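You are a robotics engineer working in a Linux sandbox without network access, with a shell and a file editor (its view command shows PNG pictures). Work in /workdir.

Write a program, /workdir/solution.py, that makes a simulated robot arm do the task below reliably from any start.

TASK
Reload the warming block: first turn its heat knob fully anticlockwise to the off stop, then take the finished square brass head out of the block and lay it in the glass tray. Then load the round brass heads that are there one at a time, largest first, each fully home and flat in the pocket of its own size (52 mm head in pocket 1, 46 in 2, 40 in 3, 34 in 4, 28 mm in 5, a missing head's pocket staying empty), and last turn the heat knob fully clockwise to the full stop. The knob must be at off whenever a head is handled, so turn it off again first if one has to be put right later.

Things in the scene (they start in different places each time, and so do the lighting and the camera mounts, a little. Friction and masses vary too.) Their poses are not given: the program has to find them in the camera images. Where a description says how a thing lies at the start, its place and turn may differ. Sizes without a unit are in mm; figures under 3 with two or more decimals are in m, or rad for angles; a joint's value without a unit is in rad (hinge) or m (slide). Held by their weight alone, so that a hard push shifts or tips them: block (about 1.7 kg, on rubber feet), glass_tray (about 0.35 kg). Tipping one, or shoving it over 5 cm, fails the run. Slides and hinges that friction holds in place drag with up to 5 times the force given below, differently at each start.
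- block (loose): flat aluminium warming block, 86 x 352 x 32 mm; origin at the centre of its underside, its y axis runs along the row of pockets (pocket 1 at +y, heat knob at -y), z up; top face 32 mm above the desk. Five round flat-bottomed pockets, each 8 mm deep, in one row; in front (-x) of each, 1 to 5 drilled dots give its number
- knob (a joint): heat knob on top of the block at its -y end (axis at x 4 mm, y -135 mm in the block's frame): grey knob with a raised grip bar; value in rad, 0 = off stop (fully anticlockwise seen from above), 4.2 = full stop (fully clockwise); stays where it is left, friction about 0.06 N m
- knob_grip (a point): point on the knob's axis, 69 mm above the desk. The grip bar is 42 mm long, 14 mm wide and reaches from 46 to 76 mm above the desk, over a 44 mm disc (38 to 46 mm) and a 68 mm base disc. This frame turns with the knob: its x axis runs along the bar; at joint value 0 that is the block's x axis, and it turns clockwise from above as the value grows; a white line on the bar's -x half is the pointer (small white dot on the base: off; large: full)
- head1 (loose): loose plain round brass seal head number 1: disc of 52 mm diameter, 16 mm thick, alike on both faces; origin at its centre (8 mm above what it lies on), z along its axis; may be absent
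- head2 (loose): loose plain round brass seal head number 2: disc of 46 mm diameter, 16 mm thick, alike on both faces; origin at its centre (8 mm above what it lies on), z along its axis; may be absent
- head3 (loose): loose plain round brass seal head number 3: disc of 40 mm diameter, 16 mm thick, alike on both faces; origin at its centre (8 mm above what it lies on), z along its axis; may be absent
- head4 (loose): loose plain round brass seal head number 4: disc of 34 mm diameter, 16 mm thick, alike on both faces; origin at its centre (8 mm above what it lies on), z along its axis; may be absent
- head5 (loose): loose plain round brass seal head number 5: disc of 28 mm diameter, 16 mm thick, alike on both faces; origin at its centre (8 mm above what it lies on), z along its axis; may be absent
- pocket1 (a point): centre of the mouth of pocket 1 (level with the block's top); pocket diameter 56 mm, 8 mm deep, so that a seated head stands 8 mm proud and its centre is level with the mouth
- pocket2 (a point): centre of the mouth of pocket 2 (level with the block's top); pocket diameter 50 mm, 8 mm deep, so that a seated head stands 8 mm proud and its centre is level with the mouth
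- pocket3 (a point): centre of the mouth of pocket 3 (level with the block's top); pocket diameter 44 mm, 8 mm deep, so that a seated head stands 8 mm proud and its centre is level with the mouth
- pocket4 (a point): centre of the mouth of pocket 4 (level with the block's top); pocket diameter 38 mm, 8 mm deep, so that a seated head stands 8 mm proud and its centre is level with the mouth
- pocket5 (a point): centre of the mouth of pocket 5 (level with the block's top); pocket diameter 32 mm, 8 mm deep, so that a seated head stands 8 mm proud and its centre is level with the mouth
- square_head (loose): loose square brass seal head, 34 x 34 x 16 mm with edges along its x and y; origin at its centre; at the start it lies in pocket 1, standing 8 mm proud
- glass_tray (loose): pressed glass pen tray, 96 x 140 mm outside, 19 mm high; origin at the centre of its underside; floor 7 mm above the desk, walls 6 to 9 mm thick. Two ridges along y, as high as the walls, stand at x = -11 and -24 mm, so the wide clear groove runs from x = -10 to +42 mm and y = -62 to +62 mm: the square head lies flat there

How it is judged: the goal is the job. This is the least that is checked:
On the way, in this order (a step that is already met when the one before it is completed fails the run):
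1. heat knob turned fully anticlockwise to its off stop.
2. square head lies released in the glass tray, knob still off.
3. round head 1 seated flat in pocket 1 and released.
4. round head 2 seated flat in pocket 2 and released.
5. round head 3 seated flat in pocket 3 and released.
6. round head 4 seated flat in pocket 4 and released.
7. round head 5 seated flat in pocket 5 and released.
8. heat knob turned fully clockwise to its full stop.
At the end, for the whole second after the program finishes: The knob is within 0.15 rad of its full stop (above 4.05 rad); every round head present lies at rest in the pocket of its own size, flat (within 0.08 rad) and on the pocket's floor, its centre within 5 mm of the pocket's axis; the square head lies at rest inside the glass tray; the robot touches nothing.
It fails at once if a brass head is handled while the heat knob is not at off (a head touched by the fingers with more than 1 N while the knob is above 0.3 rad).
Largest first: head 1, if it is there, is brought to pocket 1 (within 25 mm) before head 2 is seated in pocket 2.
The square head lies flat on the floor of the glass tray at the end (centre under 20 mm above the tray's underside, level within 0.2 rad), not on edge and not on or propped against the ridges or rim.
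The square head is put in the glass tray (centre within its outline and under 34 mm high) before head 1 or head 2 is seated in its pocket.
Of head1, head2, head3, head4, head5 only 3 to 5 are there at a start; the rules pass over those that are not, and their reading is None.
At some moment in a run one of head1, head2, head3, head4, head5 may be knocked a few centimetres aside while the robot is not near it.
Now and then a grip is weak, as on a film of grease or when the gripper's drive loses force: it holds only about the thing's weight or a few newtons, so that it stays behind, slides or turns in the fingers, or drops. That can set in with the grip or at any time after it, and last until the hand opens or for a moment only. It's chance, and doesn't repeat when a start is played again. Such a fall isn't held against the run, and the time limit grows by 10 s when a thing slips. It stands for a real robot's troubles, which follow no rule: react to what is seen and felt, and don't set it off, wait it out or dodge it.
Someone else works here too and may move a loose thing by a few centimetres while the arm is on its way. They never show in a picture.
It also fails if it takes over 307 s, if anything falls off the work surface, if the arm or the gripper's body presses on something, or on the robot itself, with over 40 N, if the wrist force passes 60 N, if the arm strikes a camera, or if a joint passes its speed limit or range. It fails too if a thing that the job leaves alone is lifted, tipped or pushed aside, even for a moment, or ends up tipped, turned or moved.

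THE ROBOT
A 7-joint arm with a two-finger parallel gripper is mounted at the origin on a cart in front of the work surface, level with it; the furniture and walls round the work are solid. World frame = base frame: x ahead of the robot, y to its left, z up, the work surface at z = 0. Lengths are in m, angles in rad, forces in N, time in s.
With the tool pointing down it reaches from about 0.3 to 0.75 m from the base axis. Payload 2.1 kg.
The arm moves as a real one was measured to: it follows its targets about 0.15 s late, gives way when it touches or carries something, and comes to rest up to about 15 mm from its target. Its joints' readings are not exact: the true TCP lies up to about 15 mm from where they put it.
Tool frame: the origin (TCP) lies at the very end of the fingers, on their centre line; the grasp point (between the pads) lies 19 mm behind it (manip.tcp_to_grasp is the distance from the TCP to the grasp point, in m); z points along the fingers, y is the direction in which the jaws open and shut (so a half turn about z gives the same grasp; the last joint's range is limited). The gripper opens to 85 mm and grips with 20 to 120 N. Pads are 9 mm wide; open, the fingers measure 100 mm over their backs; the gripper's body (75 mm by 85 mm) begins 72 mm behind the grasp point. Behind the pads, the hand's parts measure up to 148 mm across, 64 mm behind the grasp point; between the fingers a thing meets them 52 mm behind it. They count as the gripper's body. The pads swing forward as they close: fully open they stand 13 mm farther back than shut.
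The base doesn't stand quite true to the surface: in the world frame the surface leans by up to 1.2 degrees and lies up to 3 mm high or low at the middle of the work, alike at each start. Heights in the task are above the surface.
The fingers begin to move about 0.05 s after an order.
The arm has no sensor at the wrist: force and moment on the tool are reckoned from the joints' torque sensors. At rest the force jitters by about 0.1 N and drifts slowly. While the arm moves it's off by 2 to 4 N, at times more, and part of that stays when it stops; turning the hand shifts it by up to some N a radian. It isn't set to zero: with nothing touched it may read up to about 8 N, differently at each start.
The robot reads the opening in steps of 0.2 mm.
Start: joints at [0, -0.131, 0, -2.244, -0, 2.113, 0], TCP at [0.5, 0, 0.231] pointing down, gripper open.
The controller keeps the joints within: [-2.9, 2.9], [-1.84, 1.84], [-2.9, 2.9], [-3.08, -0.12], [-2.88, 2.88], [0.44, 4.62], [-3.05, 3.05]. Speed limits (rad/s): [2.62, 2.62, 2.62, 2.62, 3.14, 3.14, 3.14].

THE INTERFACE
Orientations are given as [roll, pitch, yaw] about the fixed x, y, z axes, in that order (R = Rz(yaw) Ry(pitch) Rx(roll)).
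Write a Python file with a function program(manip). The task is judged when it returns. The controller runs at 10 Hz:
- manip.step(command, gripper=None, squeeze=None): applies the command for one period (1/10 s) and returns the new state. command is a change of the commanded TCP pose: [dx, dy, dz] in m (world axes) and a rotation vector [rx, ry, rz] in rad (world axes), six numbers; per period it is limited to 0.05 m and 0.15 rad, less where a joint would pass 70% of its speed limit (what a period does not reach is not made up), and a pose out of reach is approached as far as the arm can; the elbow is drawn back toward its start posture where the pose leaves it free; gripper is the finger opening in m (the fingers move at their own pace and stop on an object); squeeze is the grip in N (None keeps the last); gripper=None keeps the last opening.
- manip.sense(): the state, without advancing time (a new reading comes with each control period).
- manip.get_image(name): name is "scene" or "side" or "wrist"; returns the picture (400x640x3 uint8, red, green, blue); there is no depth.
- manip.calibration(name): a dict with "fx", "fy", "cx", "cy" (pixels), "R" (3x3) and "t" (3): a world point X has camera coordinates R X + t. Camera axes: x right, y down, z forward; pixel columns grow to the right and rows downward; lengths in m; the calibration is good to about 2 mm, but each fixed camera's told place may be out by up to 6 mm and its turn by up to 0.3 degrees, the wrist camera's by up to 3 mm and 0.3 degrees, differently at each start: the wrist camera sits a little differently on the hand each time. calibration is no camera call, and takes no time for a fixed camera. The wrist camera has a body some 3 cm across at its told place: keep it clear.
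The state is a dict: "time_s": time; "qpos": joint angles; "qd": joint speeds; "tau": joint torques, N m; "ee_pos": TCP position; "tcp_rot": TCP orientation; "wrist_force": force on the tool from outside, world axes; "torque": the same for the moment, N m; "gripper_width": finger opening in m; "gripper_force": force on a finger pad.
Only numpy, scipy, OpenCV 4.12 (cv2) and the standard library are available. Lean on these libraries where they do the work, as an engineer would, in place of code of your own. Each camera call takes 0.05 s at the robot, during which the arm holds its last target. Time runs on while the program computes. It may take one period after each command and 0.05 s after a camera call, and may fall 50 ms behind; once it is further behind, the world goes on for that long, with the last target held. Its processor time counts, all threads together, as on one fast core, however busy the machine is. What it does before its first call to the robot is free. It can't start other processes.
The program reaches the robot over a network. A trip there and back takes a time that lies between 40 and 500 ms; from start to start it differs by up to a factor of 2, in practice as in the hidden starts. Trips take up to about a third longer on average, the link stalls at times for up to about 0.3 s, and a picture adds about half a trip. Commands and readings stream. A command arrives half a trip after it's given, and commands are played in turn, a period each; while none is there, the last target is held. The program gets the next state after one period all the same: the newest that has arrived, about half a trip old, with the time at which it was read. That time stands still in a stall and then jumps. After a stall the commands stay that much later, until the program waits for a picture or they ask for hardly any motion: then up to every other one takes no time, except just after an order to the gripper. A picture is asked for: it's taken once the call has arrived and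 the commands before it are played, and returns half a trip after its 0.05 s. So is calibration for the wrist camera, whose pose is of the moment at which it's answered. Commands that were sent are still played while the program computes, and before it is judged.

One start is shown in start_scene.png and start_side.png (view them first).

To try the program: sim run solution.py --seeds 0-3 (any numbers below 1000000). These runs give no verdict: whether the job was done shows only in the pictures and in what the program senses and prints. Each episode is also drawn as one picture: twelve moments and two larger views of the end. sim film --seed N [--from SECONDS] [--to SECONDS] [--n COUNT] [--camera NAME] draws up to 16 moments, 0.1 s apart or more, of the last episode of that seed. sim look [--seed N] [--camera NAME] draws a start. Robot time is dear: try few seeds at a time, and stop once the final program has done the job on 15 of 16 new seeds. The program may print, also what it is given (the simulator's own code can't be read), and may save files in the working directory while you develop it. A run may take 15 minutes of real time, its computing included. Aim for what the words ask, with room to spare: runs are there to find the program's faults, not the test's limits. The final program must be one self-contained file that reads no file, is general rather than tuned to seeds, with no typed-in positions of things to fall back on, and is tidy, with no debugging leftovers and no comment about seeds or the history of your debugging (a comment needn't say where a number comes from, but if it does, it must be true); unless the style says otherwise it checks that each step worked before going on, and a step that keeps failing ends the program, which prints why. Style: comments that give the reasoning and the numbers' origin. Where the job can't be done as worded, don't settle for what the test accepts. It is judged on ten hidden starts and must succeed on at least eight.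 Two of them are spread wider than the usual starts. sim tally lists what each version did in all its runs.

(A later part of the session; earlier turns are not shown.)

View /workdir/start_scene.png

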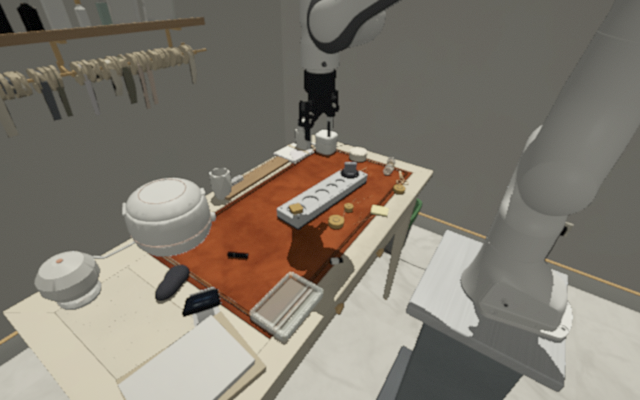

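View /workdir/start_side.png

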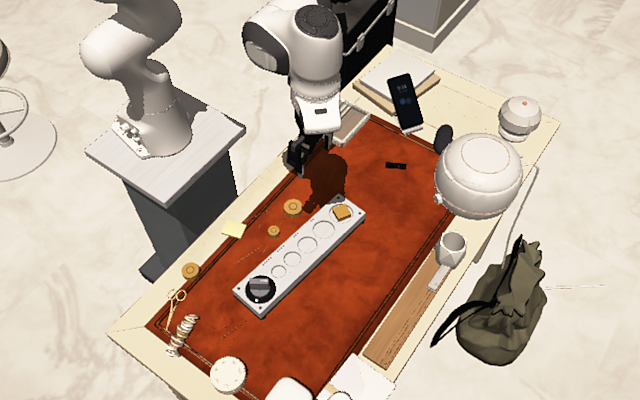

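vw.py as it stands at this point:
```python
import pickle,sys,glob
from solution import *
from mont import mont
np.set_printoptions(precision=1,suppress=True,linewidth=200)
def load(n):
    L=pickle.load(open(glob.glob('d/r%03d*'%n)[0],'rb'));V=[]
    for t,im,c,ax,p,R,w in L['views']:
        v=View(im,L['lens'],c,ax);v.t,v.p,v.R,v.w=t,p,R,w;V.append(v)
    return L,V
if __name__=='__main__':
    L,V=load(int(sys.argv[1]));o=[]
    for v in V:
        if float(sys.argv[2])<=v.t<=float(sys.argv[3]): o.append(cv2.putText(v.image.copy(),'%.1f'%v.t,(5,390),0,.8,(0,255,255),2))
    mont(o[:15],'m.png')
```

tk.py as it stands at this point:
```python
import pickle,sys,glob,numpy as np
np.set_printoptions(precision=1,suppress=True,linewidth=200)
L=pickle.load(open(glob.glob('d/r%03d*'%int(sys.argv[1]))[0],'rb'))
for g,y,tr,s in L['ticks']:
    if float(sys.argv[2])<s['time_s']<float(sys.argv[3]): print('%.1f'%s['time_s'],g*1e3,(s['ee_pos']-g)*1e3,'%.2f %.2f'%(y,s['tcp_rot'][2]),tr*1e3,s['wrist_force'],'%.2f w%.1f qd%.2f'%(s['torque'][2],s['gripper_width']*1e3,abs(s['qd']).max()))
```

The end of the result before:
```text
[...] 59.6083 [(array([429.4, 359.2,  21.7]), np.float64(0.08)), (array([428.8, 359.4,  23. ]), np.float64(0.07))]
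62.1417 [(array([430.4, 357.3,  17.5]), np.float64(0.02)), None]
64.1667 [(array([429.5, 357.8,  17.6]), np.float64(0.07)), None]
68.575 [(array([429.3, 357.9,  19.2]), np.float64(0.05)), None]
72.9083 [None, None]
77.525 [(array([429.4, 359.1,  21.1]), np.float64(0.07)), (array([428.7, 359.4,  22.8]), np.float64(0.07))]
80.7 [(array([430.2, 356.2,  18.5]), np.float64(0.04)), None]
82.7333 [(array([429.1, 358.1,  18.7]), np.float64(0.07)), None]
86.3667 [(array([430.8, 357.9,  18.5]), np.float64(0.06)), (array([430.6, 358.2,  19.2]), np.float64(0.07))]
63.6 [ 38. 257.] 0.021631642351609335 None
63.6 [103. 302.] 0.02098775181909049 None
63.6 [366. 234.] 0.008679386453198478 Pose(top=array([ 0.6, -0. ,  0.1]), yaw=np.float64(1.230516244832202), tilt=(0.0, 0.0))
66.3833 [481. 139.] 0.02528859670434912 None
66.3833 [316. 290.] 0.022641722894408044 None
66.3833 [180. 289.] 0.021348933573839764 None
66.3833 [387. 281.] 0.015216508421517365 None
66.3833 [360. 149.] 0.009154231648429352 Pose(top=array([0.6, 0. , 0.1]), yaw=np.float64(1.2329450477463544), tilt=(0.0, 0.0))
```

```bash
cd /workdir && cat > inj2.py <<'E'

# ---- injected: stand one head on edge; pretend one head is unseated at the end
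_seat=Job.seat; _J={'stood':False,'fake':0}
def _tilt(arm,base,a0,a1,n=22):
    for u in np.linspace(0,1,n):
        a=a0+(a1-a0)*u*u*(3-2*u); arm.level=base*Rotation.from_rotvec(-a*heading(arm.yaw+np.pi/2)); arm.tick(arm.goal,arm.yaw)
def _seat2(j,n):
    arm=j.arm
    if _J['stood'] or n<2 or np.linalg.norm(arm.goal[:2])>.62 or abs(arm.goal[1])>.22 or abs(arm.yaw)>.9 or j.block.to_local(arm.goal)[0]>-.12: return _seat(j,n)
    _J['stood']=True;base=arm.level;p=arm.goal.copy();D=size_of(n);print('   STAND',n,p,arm.yaw)
    arm.release(D+.014);arm.move(p+UP*.02);_tilt(arm,base,0,-.6);arm.move(p-UP*.001+heading(arm.yaw)*0,speed=.05);arm.settle(.002);arm.grip(D,60)
    arm.move(p+UP*.05);_tilt(arm,base,-.6,.9,35);arm.settle(.003);arm.set_down(p[:2],p[2]);arm.release(D+.02);arm.move(arm.goal+UP*.08);_tilt(arm,base,.9,0);arm.level=base
    raise Dropped
Job.seat=_seat2
_sk=Job.set_knob
def _sk2(j,t):
    _sk(j,t)
    if t>4 and j.arm.state['time_s']<200 and not _J['fake']: _J['fake']=1
Job.set_knob=_sk2
_cp=Job.check_pockets
def _cp2(j):
    _cp(j)
    if _J['fake']==1: _J['fake']=2;j.done.discard(max(j.done));print('   FAKE unseated')
Job.check_pockets=_cp2
_s3=Job.is_seated
def _s4(j,n,p):
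    if _J['fake']==2: _J['fake']=3;return False
    return _s3(j,n,p)
Job.is_seated=_s4
E
cat dev.py inj2.py > devi.py; sim run devi.py --seeds 112-114 | grep -v 'held t\|set_down'
```

```text
seed 112: ran (150.78 s, 0.9 s of it while the program computed)
  peaks (forces smoothed over 0.04 s; joint_speed as a share of its limit): {'wrist_N': 8.98, 'joint_speed': 0.64}; upsets: ['head2 knocked at 80.6 s']
  printed:
    cam True [-0.3  1.  -0. ]
     14.1 s  found the block, the tray and heads [2, 4, 5]
     16.7 s  the knob is at 2.57 rad
          grip t=23.9 size 14 w 10.2 f 81 [ 0.1 -1.5 -1.1]
     30.8 s  the knob is at -0.01 rad
          grip t=37.5 size 34 w 31.0 f 41 [ 0.1 -0.1  1.1]
          groove [ 17.8 -13.6   0. ] -0.01
     48.5 s  the square head is in its place
          grip t=58.4 size 46 w 42.0 f 41 [0.3 0.1 2. ]
       STAND 2 [ 0.4 -0.1  0. ] 0.5743555682932575
          grip t=64.9 size 46 w 41.7 f 64 [-2.1  0.  -1.1]
     78.1 s  head 2 slipped out of the fingers
     79.2 s  head 2 is not where it was: searching
     99.0 s  head 2 is not where it was: searching
    118.4 s  head 2 is not where it was: searching
    138.2 s  head 2 is not where it was: searching
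    142.5 s  head 2 stands on edge: pushing it over
    149.4 s  stopped: head 2 cannot be found lying flat
    level [21.1 31.9 -0. ]
    d/r016.pkl.506
seed 113: ran (204.58 s, 1.57 s of it while the program computed)
  peaks (forces smoothed over 0.04 s; joint_speed as a share of its limit): {'wrist_N': 9.29, 'joint_speed': 0.51}
  printed:
    cam True [ 1.9 -0.4 -0.1]
     11.1 s  found the block, the tray and heads [2, 3, 5]
     13.7 s  the knob is at 2.95 rad
          grip t=17.9 size 14 w 9.9 f 80 [ 0.3 -0.9  1.6]
          grip t=26.9 size 14 w 10.2 f 80 [ 1.1 -0.6 -1.4]
     31.8 s  the knob is at 0.00 rad
          grip t=42.3 size 34 w 31.0 f 41 [-0.3  1.3  1.4]
          groove [ 17.  -13.1   0. ] -0.0
     53.4 s  the square head is in its place
          grip t=62.5 size 46 w 42.6 f 42 [ 0.2 -0.   0.8]
          seated? 2 [ 2.   0.2 -1.1] [15.4  3.1]
     73.3 s  head 2 is in its place
          grip t=79.7 size 40 w 36.7 f 41 [1.4 0.2 0.7]
          seated? 3 [-0.2  0.2 -0.4] [30.3 21.1]
     88.3 s  head 3 is in its place
          grip t=95.2 size 28 w 24.2 f 40 [1.7 0.5 2. ]
          seated? 5 [ 0.7 -0.3  0.1] [2.4 2.3]
    106.8 s  head 5 is in its place
    111.1 s  the knob is at 0.00 rad
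          grip t=114.5 size 14 w 9.9 f 80 [ 0.9 -0.1  1.5]
          grip t=124.6 size 14 w 10.1 f 81 [3.1 0.3 0.6]
    131.6 s  the knob is at 4.20 rad
          groove [ 16.8 -13.   -0. ] 0.02
    134.8 s  the square head is in its place
       FAKE unseated
    139.6 s  the knob is at 4.20 rad
          grip t=143.7 size 14 w 10.1 f 80 [1.3 0.3 0.2]
          grip t=152.8 size 14 w 10.2 f 80 [ 0.3  0.9 -1.3]
    158.4 s  the knob is at -0.00 rad
          grip t=164.5 size 28 w 24.3 f 40 [0.5 0.4 1.6]
          seated? 5 [-0.6 -0.   0.7] [22.9 -9. ]
    172.8 s  head 5 is in its place
    176.6 s  the knob is at 0.00 rad
          grip t=179.9 size 14 w 10.1 f 80 [ 0.9 -0.2  1.2]
          grip t=190.0 size 14 w 10.1 f 81 [3.  0.2 0.7]
    196.8 s  the knob is at 4.20 rad
          groove [ 17.6 -12.4   0. ] 0.02
    200.3 s  the square head is in its place
    203.1 s  finished
    level [15.3 35.4 -0. ]
    d/r017.pkl.385
seed 114: ran (310.78 s, 0.87 s of it while the program computed)
  peaks (forces smoothed over 0.04 s; joint_speed as a share of its limit): {'wrist_N': 13.0, 'joint_speed': 0.71}; upsets: ['head1 knocked at 8.6 s']
  printed:
    cam True [-1.7 -0.8 -2.3]
     12.6 s  found the block, the tray and heads [1, 2, 3, 4]
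     15.1 s  the knob is at 2.95 rad
          grip t=19.3 size 14 w 10.1 f 80 [ 0.7 -0.7  0.8]
          grip t=27.4 size 14 w 10.2 f 80 [-0.   1.7 -0.7]
     33.2 s  the knob is at 0.00 rad
          grip t=38.5 size 34 w 31.0 f 40 [ 0.5 -0.8  1.7]
          groove [ 18.4 -13.2   0. ] -0.01
     48.7 s  the square head is in its place
          grip t=54.0 size 52 w 48.7 f 42 [1.7 0.8 2.3]
          seated? 1 [2.1 0.4 0.5] [-16.2  25.6]
     64.0 s  head 1 is in its place
          grip t=71.5 size 46 w 42.6 f 42 [ 0.9 -0.4  1.4]
          seated? 2 [ 0.8  0.6 -1.4] [47.3 -2.5]
     82.4 s  head 2 is in its place
          grip t=89.7 size 40 w 36.6 f 40 [1.4 1.4 1.3]
          seated? 3 [ 0.1  0.4 -0.6] [33.8  9.7]
     99.8 s  head 3 is in its place
          grip t=108.3 size 34 w 30.2 f 40 [-0.   0.1  1.3]
       STAND 4 [ 0.4 -0.2  0. ] -0.6397837989140693
          grip t=114.9 size 34 w 28.5 f 59 [2.2 0.9 1.1]
    128.9 s  head 4 slipped out of the fingers
    129.8 s  head 4 is not where it was: searching
    133.9 s  head 4 stands on edge: pushing it over
          grip t=151.8 size 34 w 32.6 f 39 [ 3.  -0.4  1.2]
          held NONE
          held NONE
          held NONE
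    162.4 s  head 4 cannot be lined up in this grip
          grip t=178.3 size 34 w 32.7 f 12 [ 4.1 -1.4  2.3]
    178.3 s  bad grip on head 4: 33 mm, 12 N
          grip t=188.9 size 34 w 32.4 f 40 [ 3.9 -0.1  1.1]
          held NONE
          held NONE
          held NONE
    199.3 s  head 4 cannot be lined up in this grip
          grip t=215.5 size 34 w 32.6 f 40 [ 3.6 -1.1  1. ]
          held NONE
          held NONE
          held NONE
    225.8 s  head 4 cannot be lined up in this grip
          grip t=241.1 size 34 w 32.4 f 39 [ 3.6 -1.   1.5]
          held NONE
          held NONE
          held NONE
    251.5 s  head 4 cannot be lined up in this grip
          grip t=267.8 size 34 w 32.4 f 39 [ 4.3 -1.   0.8]
          held NONE
          held NONE
          held NONE
    278.1 s  head 4 cannot be lined up in this grip
          grip t=292.9 size 34 w 31.8 f 39 [ 3.1 -1.5  1.9]
          held NONE
          held NONE
          held NONE
    303.4 s  head 4 cannot be lined up in this grip
    309.4 s  stopped: head 4 is still not in its place after 8 tries
    level [21.5 33.  -0. ]
    d/r018.pkl.274
seed 112 drawn, picture: /workdir/pics/film_24_112.png
seed 113 drawn, picture: /workdir/pics/film_24_113.png
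seed 114 drawn, picture: /workdir/pics/film_24_114.png
3 run
```

```bash
cd /workdir && python3 vw.py 16 78 100; cp m.png m1.png; python3 vw.py 16 138 150; cp m.png m2.png; python3 vw.py 18 129 176
```

View /workdir/m1.png

View /workdir/m.png

View /workdir/pics/film_24_112.png

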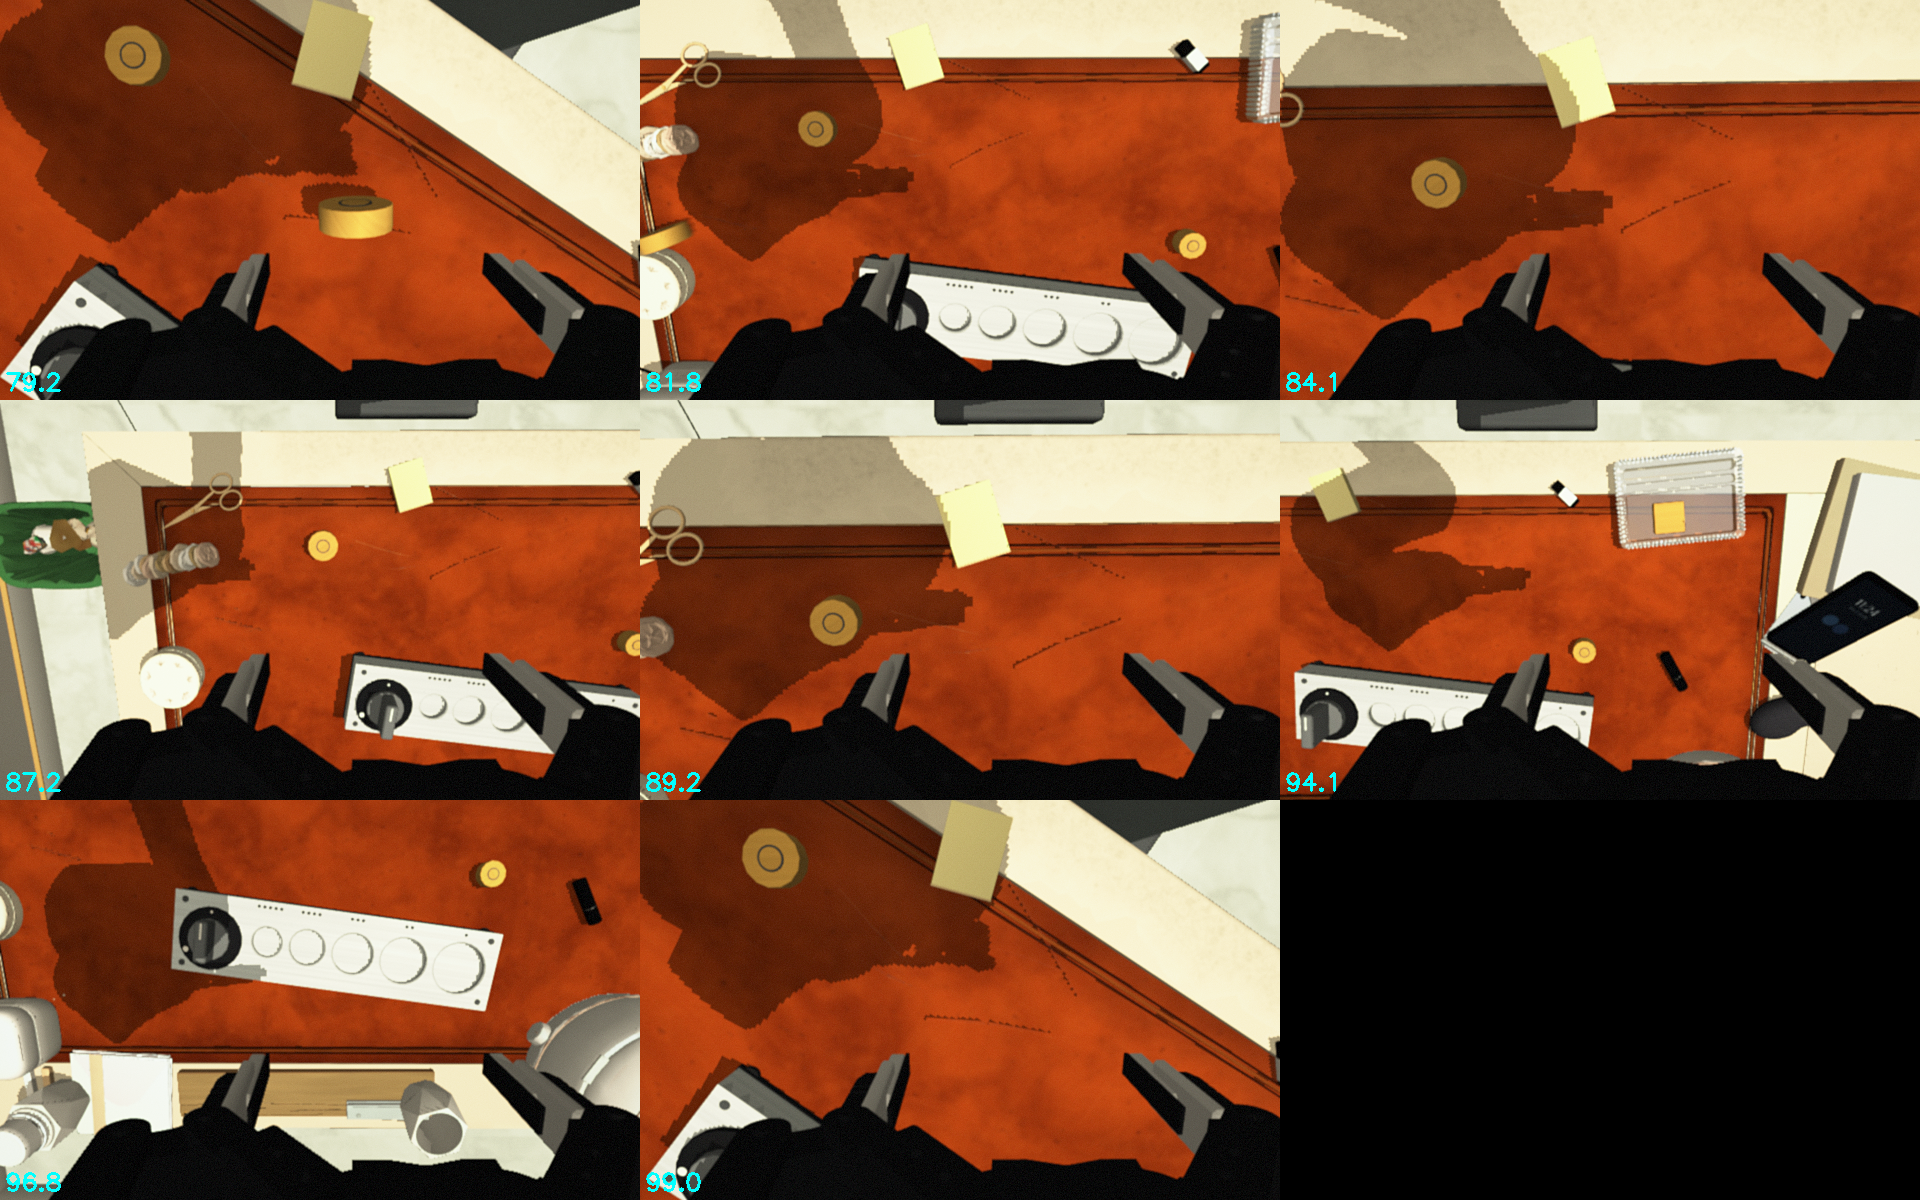

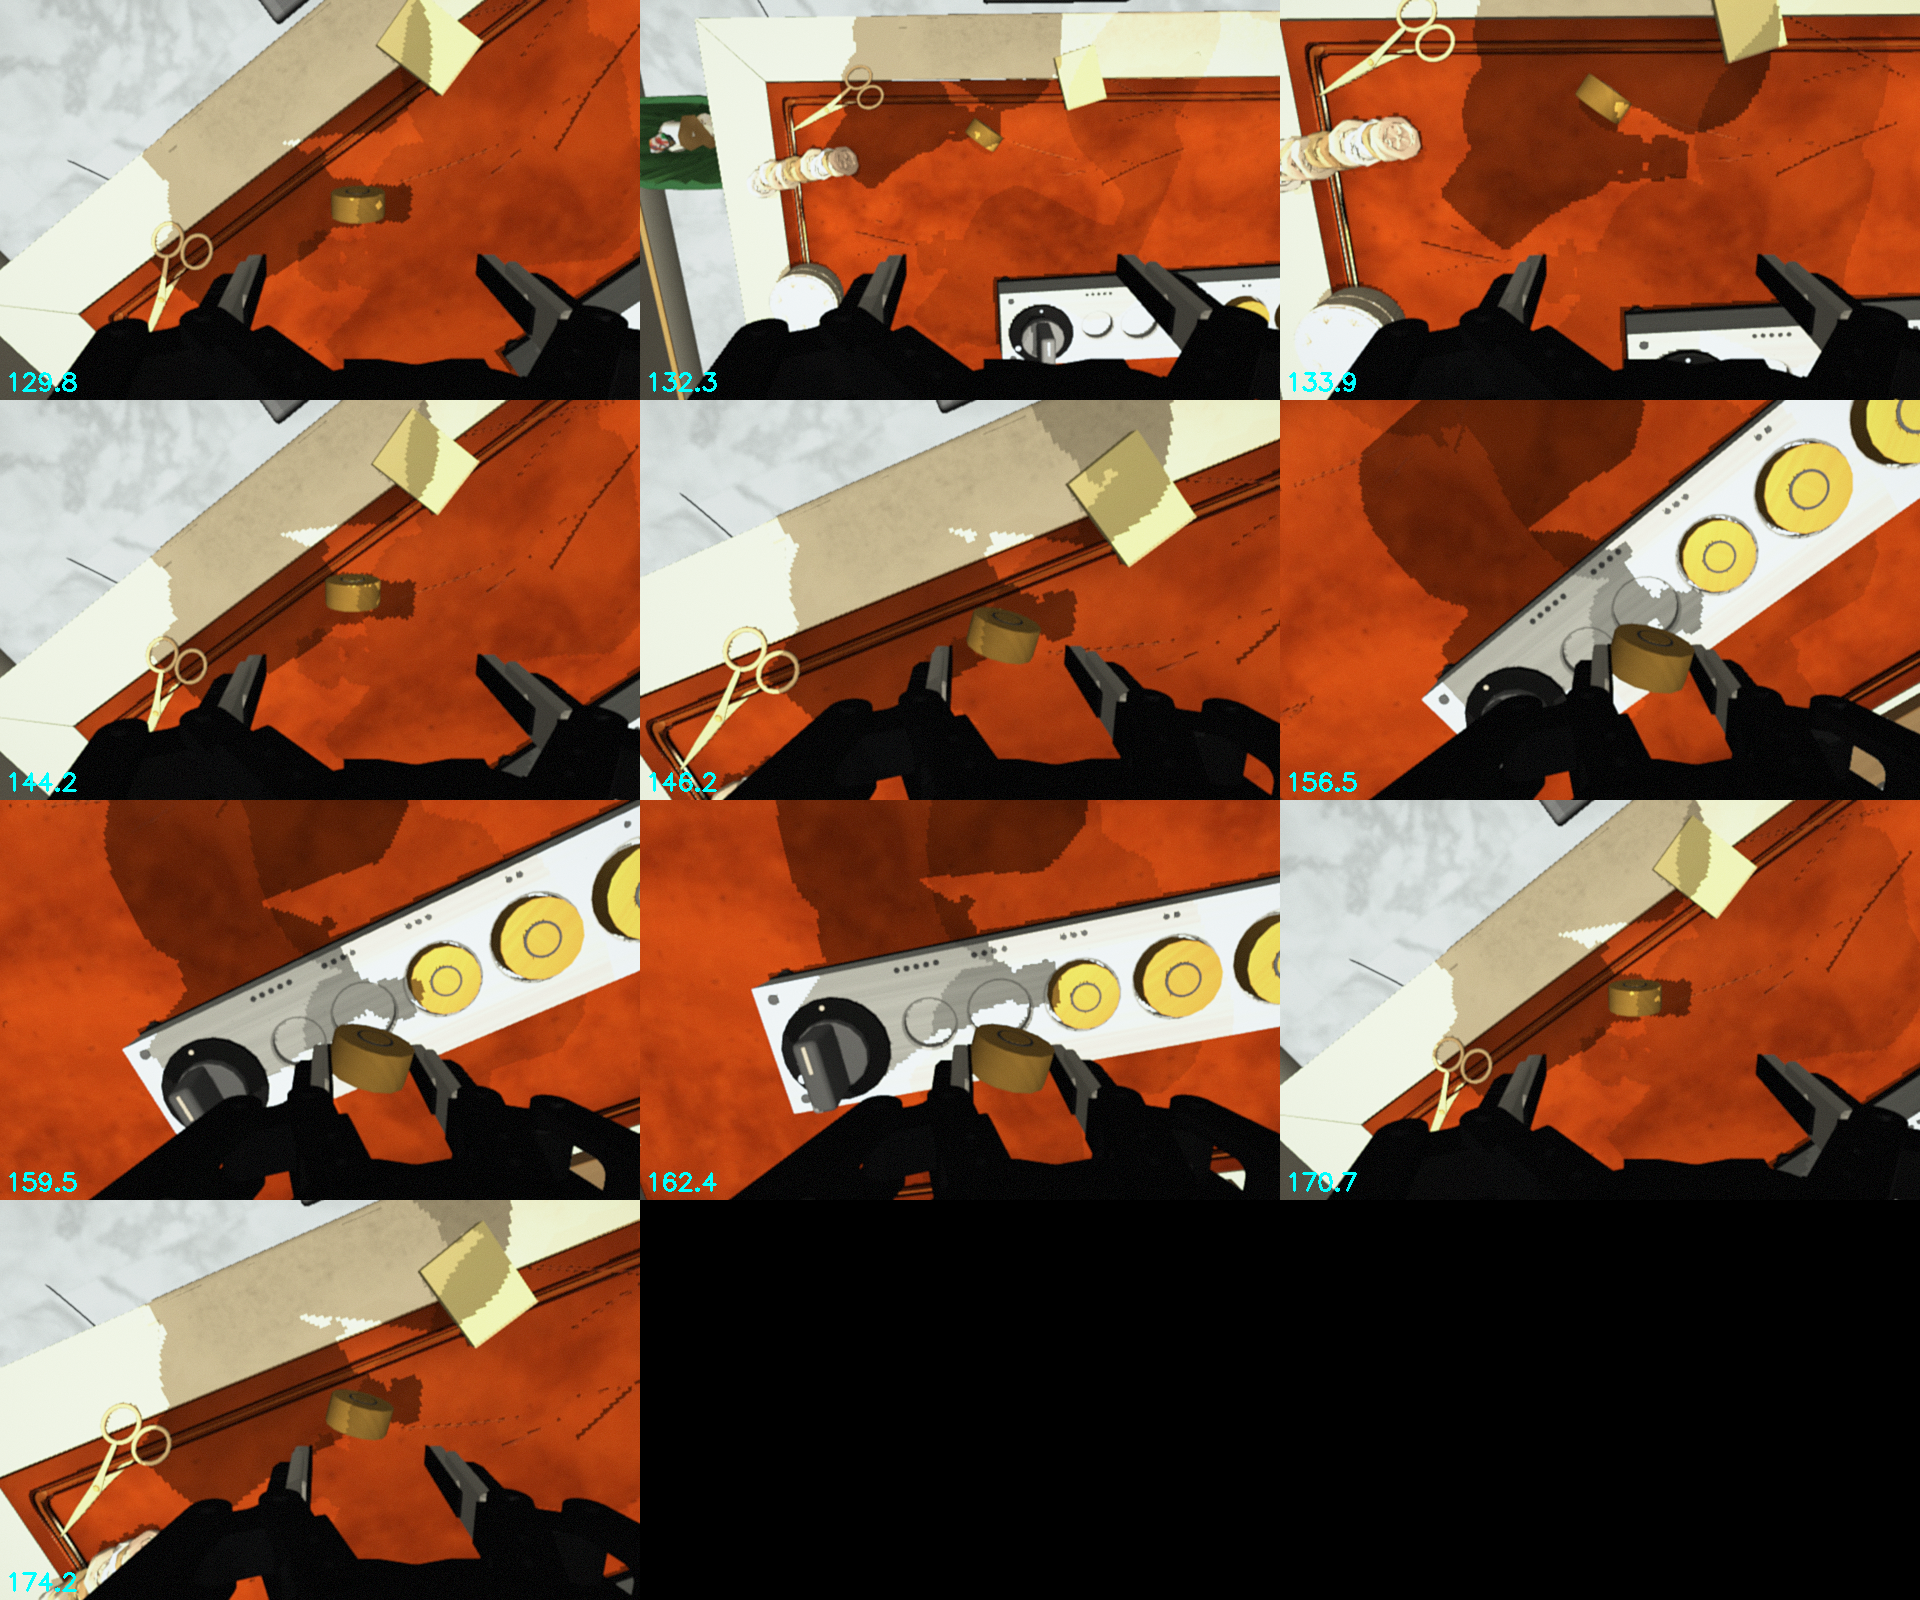

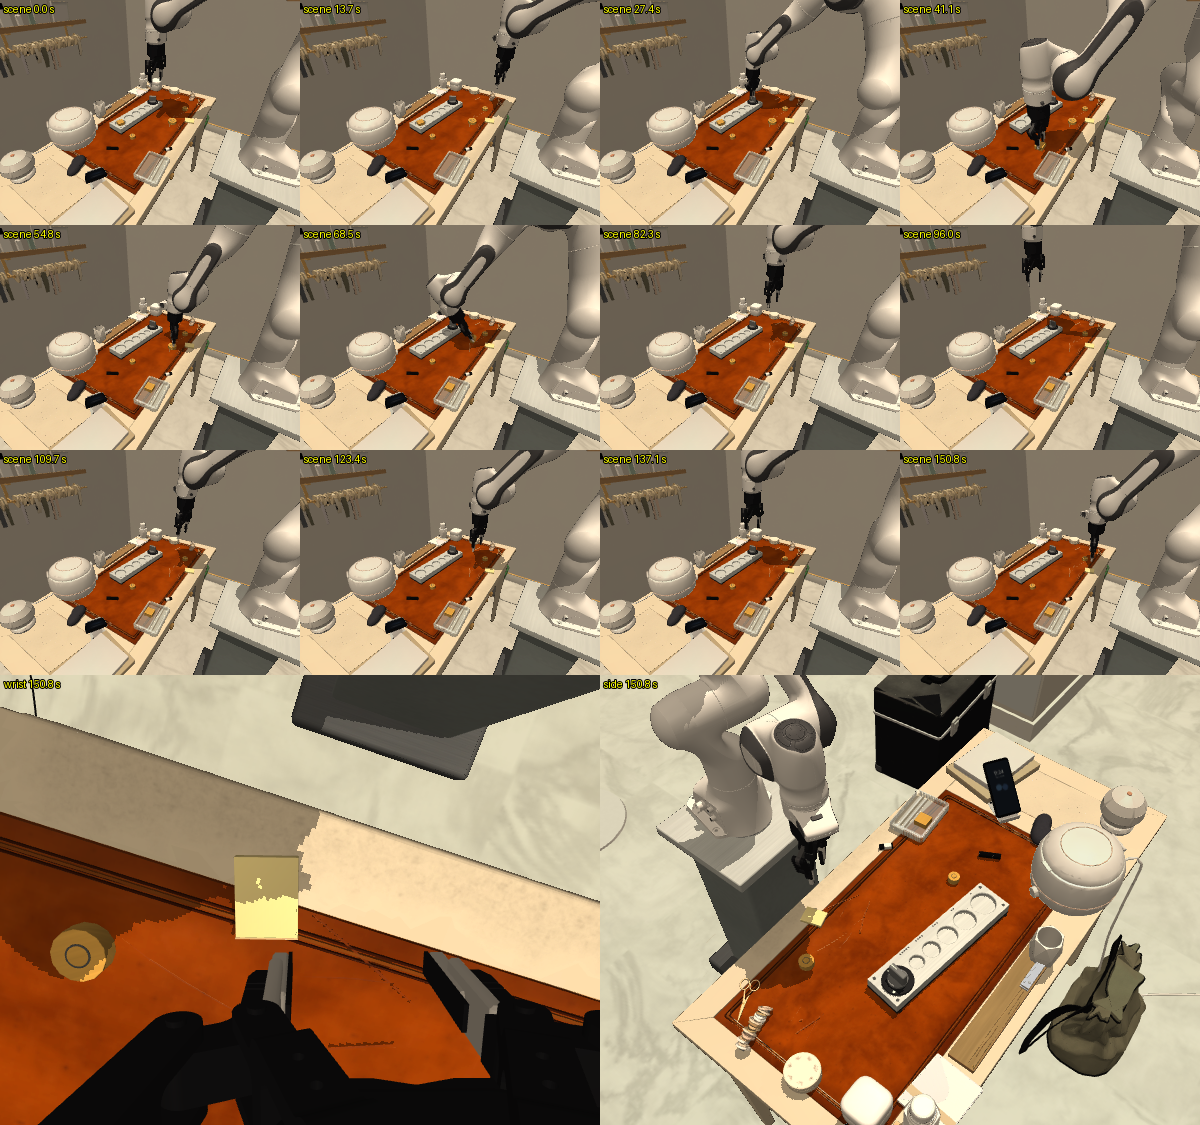

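```bash
cd /workdir && python3 tk.py 18 133.8 144 | cut -c1-140
```

```text
133.8 [ 460.3 -197.5  137. ] [ 3.3  0.6 -5.8] 0.00 0.00 [-18.   -8.   -8.3] [-0.3  0.7  0.1] -0.09 w84.9 qd0.00
134.1 [ 459.1 -197.9  136.4] [ 5.   0.8 -4.4] 0.02 0.00 [-18.   -8.   -7.7] [-1.1  0.7  1.3] -0.03 w84.9 qd0.01
134.2 [ 455.8 -199.   134.8] [ 8.4  1.8 -2.4] 0.07 0.00 [-18.   -8.1  -7.2] [-0.6  0.5  1.2] -0.05 w71.6 qd0.01
134.2 [ 450.9 -200.6  132.3] [13.3  3.   0.5] 0.15 0.02 [-18.   -8.1  -7.2] [ 0.7 -0.   1. ] 0.01 w56.6 qd0.34
134.3 [ 444.8 -202.6  129.2] [18.6  3.3  4.1] 0.25 0.06 [-18.   -8.1  -7.2] [1.5 1.1 1.2] -0.14 w50.1 qd0.58
134.4 [ 437.8 -204.9  125.7] [20.3  3.1  6.1] 0.36 0.13 [-18.   -8.1  -7.2] [0.6 1.  1.2] -0.12 w50.1 qd0.92
134.6 [ 430.4 -207.4  122. ] [19.9  3.2  6.7] 0.48 0.21 [-18.   -8.1  -7.2] [-0.1  1.1  2. ] -0.15 w50.1 qd1.07
134.6 [ 423.  -209.8  118.3] [20.4  3.5  7.2] 0.60 0.30 [-18.   -8.1  -7.2] [0.5 1.1 0.8] -0.19 w50.1 qd1.22
134.7 [ 416.1 -212.1  114.8] [19.8  3.6  6.8] 0.71 0.41 [-18.   -8.1  -7.2] [0.2 1.9 0.5] -0.23 w50.1 qd1.31
134.8 [ 409.9 -214.1  111.7] [17.7  3.1  5.6] 0.81 0.53 [-18.   -8.1  -7.2] [0.6 2.2 0.4] -0.26 w50.1 qd1.32
134.9 [ 405.  -215.7  109.2] [15.3  2.4  4.5] 0.89 0.64 [-18.   -8.1  -7.2] [-0.5  2.9  1.8] -0.36 w50.1 qd1.24
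135.1 [ 401.8 -216.8  107.6] [12.1  1.6  3.1] 0.94 0.75 [-18.   -8.1  -7.2] [-1.   1.9  0.5] -0.26 w50.1 qd1.07
135.1 [ 400.6 -217.2  107. ] [8.4 0.6 1.5] 0.96 0.83 [-18.   -8.1  -7.2] [-0.4  2.1  0.7] -0.26 w50.1 qd0.86
135.2 [ 400.6 -217.2  104. ] [ 4.6 -0.2  2.7] 0.96 0.90 [-18.   -8.1  -7.2] [-1.   2.6  0.9] -0.35 w50.1 qd0.53
135.3 [ 400.6 -217.2   96.3] [ 3.1 -0.4  9.8] 0.96 0.93 [-18.   -7.9  -7.2] [-1.5  2.7  0.1] -0.38 w50.1 qd0.26
135.4 [ 400.6 -217.2   85.7] [ 2.4 -0.  18.9] 0.96 0.95 [-18.   -7.8  -7.2] [-0.5  2.8  0.8] -0.35 w50.1 qd0.10
135.6 [ 400.6 -217.2   74.2] [ 1.3  0.5 25.7] 0.96 0.95 [-18.   -7.8  -7.2] [-1.9  2.5  2.5] -0.40 w50.1 qd0.23
135.7 [ 400.6 -217.2   63.7] [-0.1  1.  26.8] 0.96 0.96 [-18.   -7.8  -7.2] [-2.3  3.2  1.5] -0.47 w50.1 qd0.33
135.7 [ 400.6 -217.2   56. ] [-0.8  1.1 23.4] 0.96 0.96 [-18.   -7.8  -7.2] [-0.7  2.9  1.1] -0.36 w50.1 qd0.35
135.8 [ 400.6 -217.2   53. ] [-0.6  1.  14.2] 0.96 0.96 [-18.   -7.8  -7.2] [0.  3.2 0.5] -0.36 w50.1 qd0.33
135.9 [ 400.6 -217.2   53. ] [-0.   1.   3.1] 0.96 0.96 [-17.9  -7.9  -7.2] [-0.7  1.2 -0.6] -0.22 w50.1 qd0.24
136.1 [ 400.6 -217.2   53. ] [ 0.3  1.1 -2.9] 0.96 0.96 [-17.9  -8.   -7.2] [-0.5  2.8  0.5] -0.32 w50.1 qd0.11
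136.1 [ 400.6 -217.2   53. ] [ 0.7  0.9 -4.1] 0.96 0.96 [-18.   -8.2  -6.7] [-1.   2.6  0.8] -0.33 w50.1 qd0.02
136.2 [ 400.6 -217.2   53. ] [ 1.1  0.3 -3.8] 0.96 0.96 [-18.   -8.3  -6.2] [-0.5  3.3  1.2] -0.38 w50.1 qd0.03
136.3 [ 400.6 -217.2   53. ] [ 1.4 -0.3 -3.5] 0.96 0.96 [-18.   -8.3  -5.7] [-0.6  3.1  1.1] -0.37 w50.1 qd0.03
136.4 [ 400.6 -217.2   53. ] [ 1.7 -0.7 -3.2] 0.96 0.96 [-18.   -8.3  -5.2] [-1.2  3.7  0.9] -0.46 w50.1 qd0.02
136.6 [ 400.6 -217.2   53. ] [ 2.  -0.7 -2.9] 0.96 0.96 [-18.   -8.2  -4.8] [-0.4  3.9  0.6] -0.46 w50.1 qd0.02
136.7 [ 400.6 -217.2   52.2] [ 2.2 -0.6 -1.8] 0.96 0.96 [-18.   -8.1  -4.4] [-0.2  4.1  0.1] -0.48 w50.1 qd0.02
136.8 [ 400.6 -217.2   50.1] [ 2.5 -0.5  0.6] 0.96 0.96 [-18.   -8.   -4.1] [-0.4  3.7  0.2] -0.41 w50.1 qd0.02
136.8 [ 400.6 -217.2   47. ] [ 2.6 -0.5  3.7] 0.96 0.96 [-18.   -7.9  -4.1] [-0.6  3.7  0.5] -0.44 w50.1 qd0.02
136.9 [ 400.6 -217.2   43.4] [ 2.6 -0.4  7.3] 0.96 0.96 [-18.   -7.9  -4.1] [-0.8  3.4  0.6] -0.45 w50.1 qd0.02
137.0 [ 400.6 -217.2   39.6] [ 2.4 -0.2 10.9] 0.96 0.96 [-18.   -7.8  -4.1] [-1.2  3.3  0.6] -0.44 w50.1 qd0.02
137.2 [ 400.6 -217.2   36. ] [ 1.4  0.4 12.4] 0.96 0.96 [-18.   -7.8  -4.1] [-1.   2.6  1.6] -0.36 w50.1 qd0.07
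137.2 [ 400.6 -217.2   32.9] [ 0.7  0.8 11.8] 0.96 0.96 [-18.   -7.8  -4.1] [0.  2.6 1.3] -0.29 w50.1 qd0.11
137.3 [ 400.6 -217.2   30.8] [0.6 0.9 9.6] 0.96 0.96 [-18.   -7.9  -4.1] [-1.3  2.7  1.1] -0.37 w50.1 qd0.12
137.4 [ 400.6 -217.2   30. ] [0.6 0.9 6.4] 0.96 0.96 [-18.   -8.1  -4.1] [0.2 2.8 0.9] -0.27 w50.1 qd0.10
137.5 [ 400.6 -217.2   30. ] [0.6 0.8 3.7] 0.96 0.96 [-18.   -8.2  -4.1] [-0.5  3.   0.8] -0.36 w50.1 qd0.07
137.7 [ 400.6 -217.2   30. ] [0.6 0.5 2.1] 0.96 0.96 [-18.   -8.3  -4.2] [-0.8  1.9  1.5] -0.28 w50.1 qd0.03
137.8 [ 400.6 -217.2   30. ] [0.7 0.3 1.9] 0.96 0.96 [-18.   -8.3  -4.4] [-0.4  2.5  1.6] -0.30 w50.1 qd0.02
137.8 [ 400.6 -217.2   30. ] [0.8 0.2 2. ] 0.96 0.96 [-18.   -8.4  -4.6] [-0.6  2.5  1.2] -0.30 w50.1 qd0.02
137.9 [ 400.6 -217.2   30. ] [0.8 0.2 2. ] 0.96 0.96 [-18.   -8.4  -4.9] [-0.6  2.6  0.9] -0.31 w50.1 qd0.02
138.1 [ 400.6 -217.2   30. ] [0.9 0.3 2. ] 0.96 0.96 [-18.   -8.5  -5.1] [-0.3  3.   1.2] -0.33 w50.1 qd0.02
138.2 [ 400.6 -217.2   30. ] [0.9 0.3 1.9] 0.96 0.96 [-18.   -8.5  -5.4] [-0.3  2.7  1.2] -0.29 w50.1 qd0.02
138.2 [ 400.6 -217.2   30. ] [0.9 0.3 1.7] 0.96 0.96 [-18.   -8.5  -5.6] [-0.8  3.2  1.3] -0.41 w50.1 qd0.02
138.3 [ 400.6 -217.2   30. ] [0.8 0.3 1.4] 0.96 0.96 [-18.   -8.6  -5.9] [-0.3  3.7  1.7] -0.40 w50.1 qd0.01
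138.4 [ 400.6 -217.2   30. ] [0.8 0.2 1.1] 0.96 0.96 [-18.   -8.6  -6. ] [-0.4  3.6  2.1] -0.40 w50.1 qd0.01
138.6 [ 400.4 -217.    30. ] [1.  0.1 0.9] 0.96 0.96 [-18.   -8.6  -6.2] [-0.1  3.6  2.2] -0.38 w50.1 qd0.01
138.6 [ 399.7 -216.6   30. ] [ 1.7 -0.4  0.8] 0.96 0.96 [-18.   -8.7  -6.3] [0.3 3.3 1.7] -0.34 w50.1 qd0.01
138.7 [ 398.6 -215.8   30. ] [ 2.8 -1.2  0.8] 0.96 0.96 [-18.   -8.7  -6.4] [0.5 3.2 1.8] -0.32 w50.1 qd0.01
138.8 [ 397.2 -214.8   30. ] [ 4.2 -2.1  0.8] 0.96 0.96 [-18.   -8.7  -6.5] [0.3 3.1 2.1] -0.33 w50.1 qd0.01
138.8 [ 395.5 -213.6   30. ] [ 5.9 -3.3  0.8] 0.96 0.96 [-18.   -8.7  -6.6] [0.3 3.1 2.1] -0.33 w50.1 qd0.01
139.0 [ 393.5 -212.3   30. ] [ 7.5 -4.   0.3] 0.96 0.96 [-18.   -8.7  -6.6] [-0.2  3.1  1. ] -0.36 w50.1 qd0.02
139.2 [ 391.4 -210.7   30. ] [ 8.9 -4.8 -0.3] 0.96 0.96 [-18.   -8.7  -6.6] [-0.2  3.1  1.4] -0.36 w50.1 qd0.02
139.2 [ 389.1 -209.1   30. ] [10.3 -5.6 -0.9] 0.96 0.96 [-18.   -8.7  -6.6] [-0.8  2.9  1. ] -0.37 w50.1 qd0.05
139.3 [ 386.7 -207.4   30. ] [11.  -6.  -1.3] 0.96 0.96 [-18.   -8.7  -6.5] [-1.3  2.7  1.3] -0.39 w50.1 qd0.07
139.4 [ 384.2 -205.7   30. ] [11.4 -6.1 -1.5] 0.96 0.96 [-18.   -8.7  -6.3] [-0.6  2.3  0.6] -0.28 w50.1 qd0.08
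139.6 [ 381.8 -204.    30. ] [11.6 -6.1 -1.3] 0.96 0.96 [-18.   -8.7  -6.1] [-0.1  3.4  1.7] -0.38 w50.1 qd0.09
139.7 [ 379.4 -202.3   30. ] [11.7 -6.1 -0.9] 0.96 0.96 [-18.   -8.7  -6. ] [-0.6  2.9  1.8] -0.33 w50.1 qd0.10
139.8 [ 377.1 -200.7   30. ] [11.6 -5.9 -0.4] 0.96 0.96 [-18.   -8.7  -5.8] [-1.4  2.   1. ] -0.34 w50.1 qd0.10
139.8 [ 374.9 -199.2   30. ] [11.4 -5.7 -0. ] 0.96 0.97 [-18.   -8.7  -5.8] [-0.8  2.9  2.1] -0.36 w50.1 qd0.10
139.9 [ 373.  -197.8   30. ] [10.9 -5.2  0.2] 0.96 0.97 [-18.   -8.7  -5.8] [-0.6  2.1 -0.1] -0.31 w50.1 qd0.10
140.1 [ 371.3 -196.6   30. ] [10.2 -4.7  0.3] 0.96 0.97 [-18.   -8.7  -5.8] [-0.4  3.   0.4] -0.36 w50.1 qd0.09
140.2 [ 369.8 -195.7   30. ] [ 9.4 -4.1  0.3] 0.96 0.97 [-18.   -8.7  -5.8] [-1.2  2.5  1.7] -0.34 w50.1 qd0.08
140.2 [ 368.8 -194.9   30. ] [ 8.5 -3.3  0.2] 0.96 0.97 [-18.   -8.7  -5.9] [-1.2  2.6  1.1] -0.34 w50.1 qd0.08
140.3 [ 368.1 -194.4   30. ] [ 7.4 -2.4  0.2] 0.96 0.97 [-18.   -8.7  -5.9] [0.  2.5 0.7] -0.29 w50.1 qd0.07
140.4 [ 367.8 -194.3   30. ] [ 6.1 -1.4  0.2] 0.96 0.96 [-18.   -8.7  -5.9] [0.2 1.9 0.3] -0.18 w50.1 qd0.06
140.5 [ 367.8 -194.3   30. ] [ 5.1 -0.7  0.3] 0.96 0.96 [-18.   -8.7  -6. ] [-0.5  2.6  0.5] -0.31 w50.1 qd0.04
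140.7 [ 367.8 -194.3   30. ] [ 4.1 -0.1  0.5] 0.96 0.96 [-18.   -8.7  -6. ] [-0.2  1.6 -0.1] -0.23 w50.1 qd0.03
140.7 [ 367.8 -194.3   30. ] [ 4.  -0.   0.5] 0.96 0.96 [-18.   -8.7  -6.1] [-0.6  1.4  0.3] -0.19 w50.1 qd0.02
140.8 [ 367.8 -194.3   30. ] [3.2 0.4 0.7] 0.96 0.96 [-18.   -8.7  -6.1] [-1.1  1.6  0.6] -0.26 w50.1 qd0.02
140.9 [ 367.8 -194.3   32.7] [ 2.8  0.6 -2. ] 0.96 0.96 [-18.   -8.8  -6.2] [-0.4  2.   1.1] -0.26 w50.1 qd0.01
141.0 [ 367.8 -194.3   39.8] [ 2.8  0.6 -9. ] 0.96 0.96 [-18.   -8.8  -6.2] [0.  2.4 0. ] -0.26 w50.1 qd0.01
141.2 [ 367.8 -194.3   50. ] [  3.5   0.3 -18.2] 0.96 0.96 [-18.   -8.9  -6.2] [-0.5  3.4  0.6] -0.43 w50.1 qd0.05
141.2 [ 367.8 -194.3   62.1] [  4.6  -0.1 -26.5] 0.96 0.96 [-18.   -8.9  -6.2] [-0.1  3.1  0.1] -0.37 w50.1 qd0.17
141.3 [ 367.8 -194.3   74.9] [  5.2   0.1 -31.4] 0.96 0.96 [-18.   -8.9  -6.2] [-1.2  3.1 -0.2] -0.40 w50.1 qd0.31
141.4 [ 367.8 -194.3   87. ] [  6.4   0.2 -31.4] 0.96 0.96 [-18.   -8.9  -6.2] [-1.2  3.2  0.1] -0.46 w50.1 qd0.42
141.6 [ 367.8 -194.3   97.3] [  7.3   0.3 -27.2] 0.96 0.96 [-18.   -8.9  -6.2] [-0.9  3.7  1.3] -0.47 w50.1 qd0.45
141.7 [ 367.8 -194.3  104.4] [  7.3   0.4 -20.1] 0.96 0.96 [-18.   -8.9  -6.2] [-0.6  3.3  1.6] -0.38 w50.1 qd0.41
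141.7 [ 367.8 -194.3  107. ] [  6.8   0.6 -12.4] 0.96 0.96 [-18.   -8.9  -6.2] [-0.1  2.8  1.3] -0.32 w50.1 qd0.35
141.8 [ 368.  -194.4  107. ] [ 5.8  0.9 -1.5] 0.95 0.96 [-18.   -9.   -6.2] [-0.1  2.8  1.6] -0.33 w50.1 qd0.22
141.9 [ 368.4 -194.7  107. ] [4.6 1.4 3.2] 0.91 0.96 [-18.   -9.1  -6.2] [-0.5  3.   1.7] -0.34 w59.7 qd0.08
142.1 [ 369.1 -195.1  107. ] [3.4 1.5 4.1] 0.85 0.95 [-18.   -9.2  -6.7] [-0.6  2.7  0.7] -0.35 w74.7 qd0.17
142.1 [ 370.  -195.8  107. ] [2.1 1.4 4. ] 0.78 0.93 [-18.   -9.3  -7.2] [-0.9  2.2  1.1] -0.32 w84.8 qd0.34
142.2 [ 371.1 -196.5  107. ] [0.6 1.8 3.7] 0.69 0.88 [-18.   -9.3  -7.7] [-0.1  4.2  0.4] -0.49 w84.9 qd0.56
142.3 [ 372.3 -197.4  107. ] [-1.1  2.9  2.7] 0.58 0.83 [-18.   -9.3  -8.2] [-0.5  2.2  1.8] -0.27 w84.9 qd0.73
142.4 [ 373.6 -198.3  107. ] [-1.6  3.6  1.2] 0.47 0.74 [-18.   -9.3  -8.6] [-0.6  3.4  1.2] -0.39 w84.9 qd0.91
142.6 [ 375.1 -199.3  107. ] [-0.9  3.8 -0. ] 0.35 0.64 [-18.   -9.3  -8.7] [-0.5  2.5  1.4] -0.31 w84.9 qd1.04
142.6 [ 376.5 -200.3  107. ] [-1.3  4.2 -0.6] 0.22 0.59 [-18.   -9.3  -8.7] [-0.   3.1  1.2] -0.39 w84.9 qd1.08
142.8 [ 378.  -201.4  107. ] [ 0.3  3.1 -1.6] 0.10 0.42 [-18.   -9.3  -8.6] [-0.1  2.4  1.3] -0.31 w84.9 qd1.21
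142.8 [ 379.5 -202.4  107. ] [ 0.6  2.9 -1.5] -0.03 0.30 [-18.   -9.3  -8.4] [0.2 1.4 0.5] -0.18 w84.9 qd1.27
142.9 [ 380.9 -203.4  107. ] [ 0.8  2.8 -0.9] -0.15 0.18 [-18.   -9.3  -8.3] [0.2 0.7 1.4] -0.11 w84.9 qd1.29
143.1 [ 382.2 -204.3  107. ] [ 1.   2.8 -0.3] -0.26 0.06 [-18.   -9.3  -8.1] [1.1 0.4 1.2] -0.09 w84.9 qd1.28
143.1 [ 383.5 -205.2  107. ] [1.2 2.6 0.2] -0.37 -0.06 [-18.   -9.3  -8.1] [ 0.2 -0.3  1.3] 0.05 w84.9 qd1.25
143.2 [ 384.5 -205.9  107. ] [1.5 2.4 0.4] -0.46 -0.17 [-18.   -9.3  -8.1] [-0.5  1.  -1.2] -0.08 w84.9 qd1.18
143.3 [ 385.4 -206.6  107. ] [2.1 1.9 0.3] -0.53 -0.29 [-18.   -9.3  -8.2] [-0.7 -0.   0.6] 0.06 w84.9 qd1.08
143.4 [ 386.1 -207.   107. ] [ 2.7  1.5 -0. ] -0.59 -0.39 [-18.   -9.3  -8.2] [ 0.5 -1.3  1.5] 0.09 w84.9 qd0.95
143.5 [ 386.5 -207.3  107. ] [ 3.4  1.  -0.3] -0.63 -0.47 [-18.   -9.2  -8.2] [ 0.1 -0.3  0.5] -0.01 w84.9 qd0.80
143.7 [ 386.7 -207.5  107. ] [ 4.5  0.4 -0.4] -0.64 -0.54 [-18.   -9.2  -8.2] [-0.8 -1.6  0.9] 0.22 w84.9 qd0.60
143.8 [ 386.7 -207.5  107. ] [ 5.2 -0.  -0.5] -0.64 -0.59 [-18.   -9.1  -8.1] [-0.9 -1.5  0.9] 0.18 w84.9 qd0.38
143.8 [ 386.7 -207.5  107. ] [ 5.3 -0.1 -0.7] -0.64 -0.62 [-18.   -9.   -8.1] [ 0.2 -1.   0.8] 0.02 w84.9 qd0.18
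143.9 [ 386.7 -207.5  107. ] [ 5.3 -0.1 -0.7] -0.64 -0.63 [-18.  -9.  -8.] [ 0.4 -0.6  0.7] -0.02 w84.9 qd0.08
```

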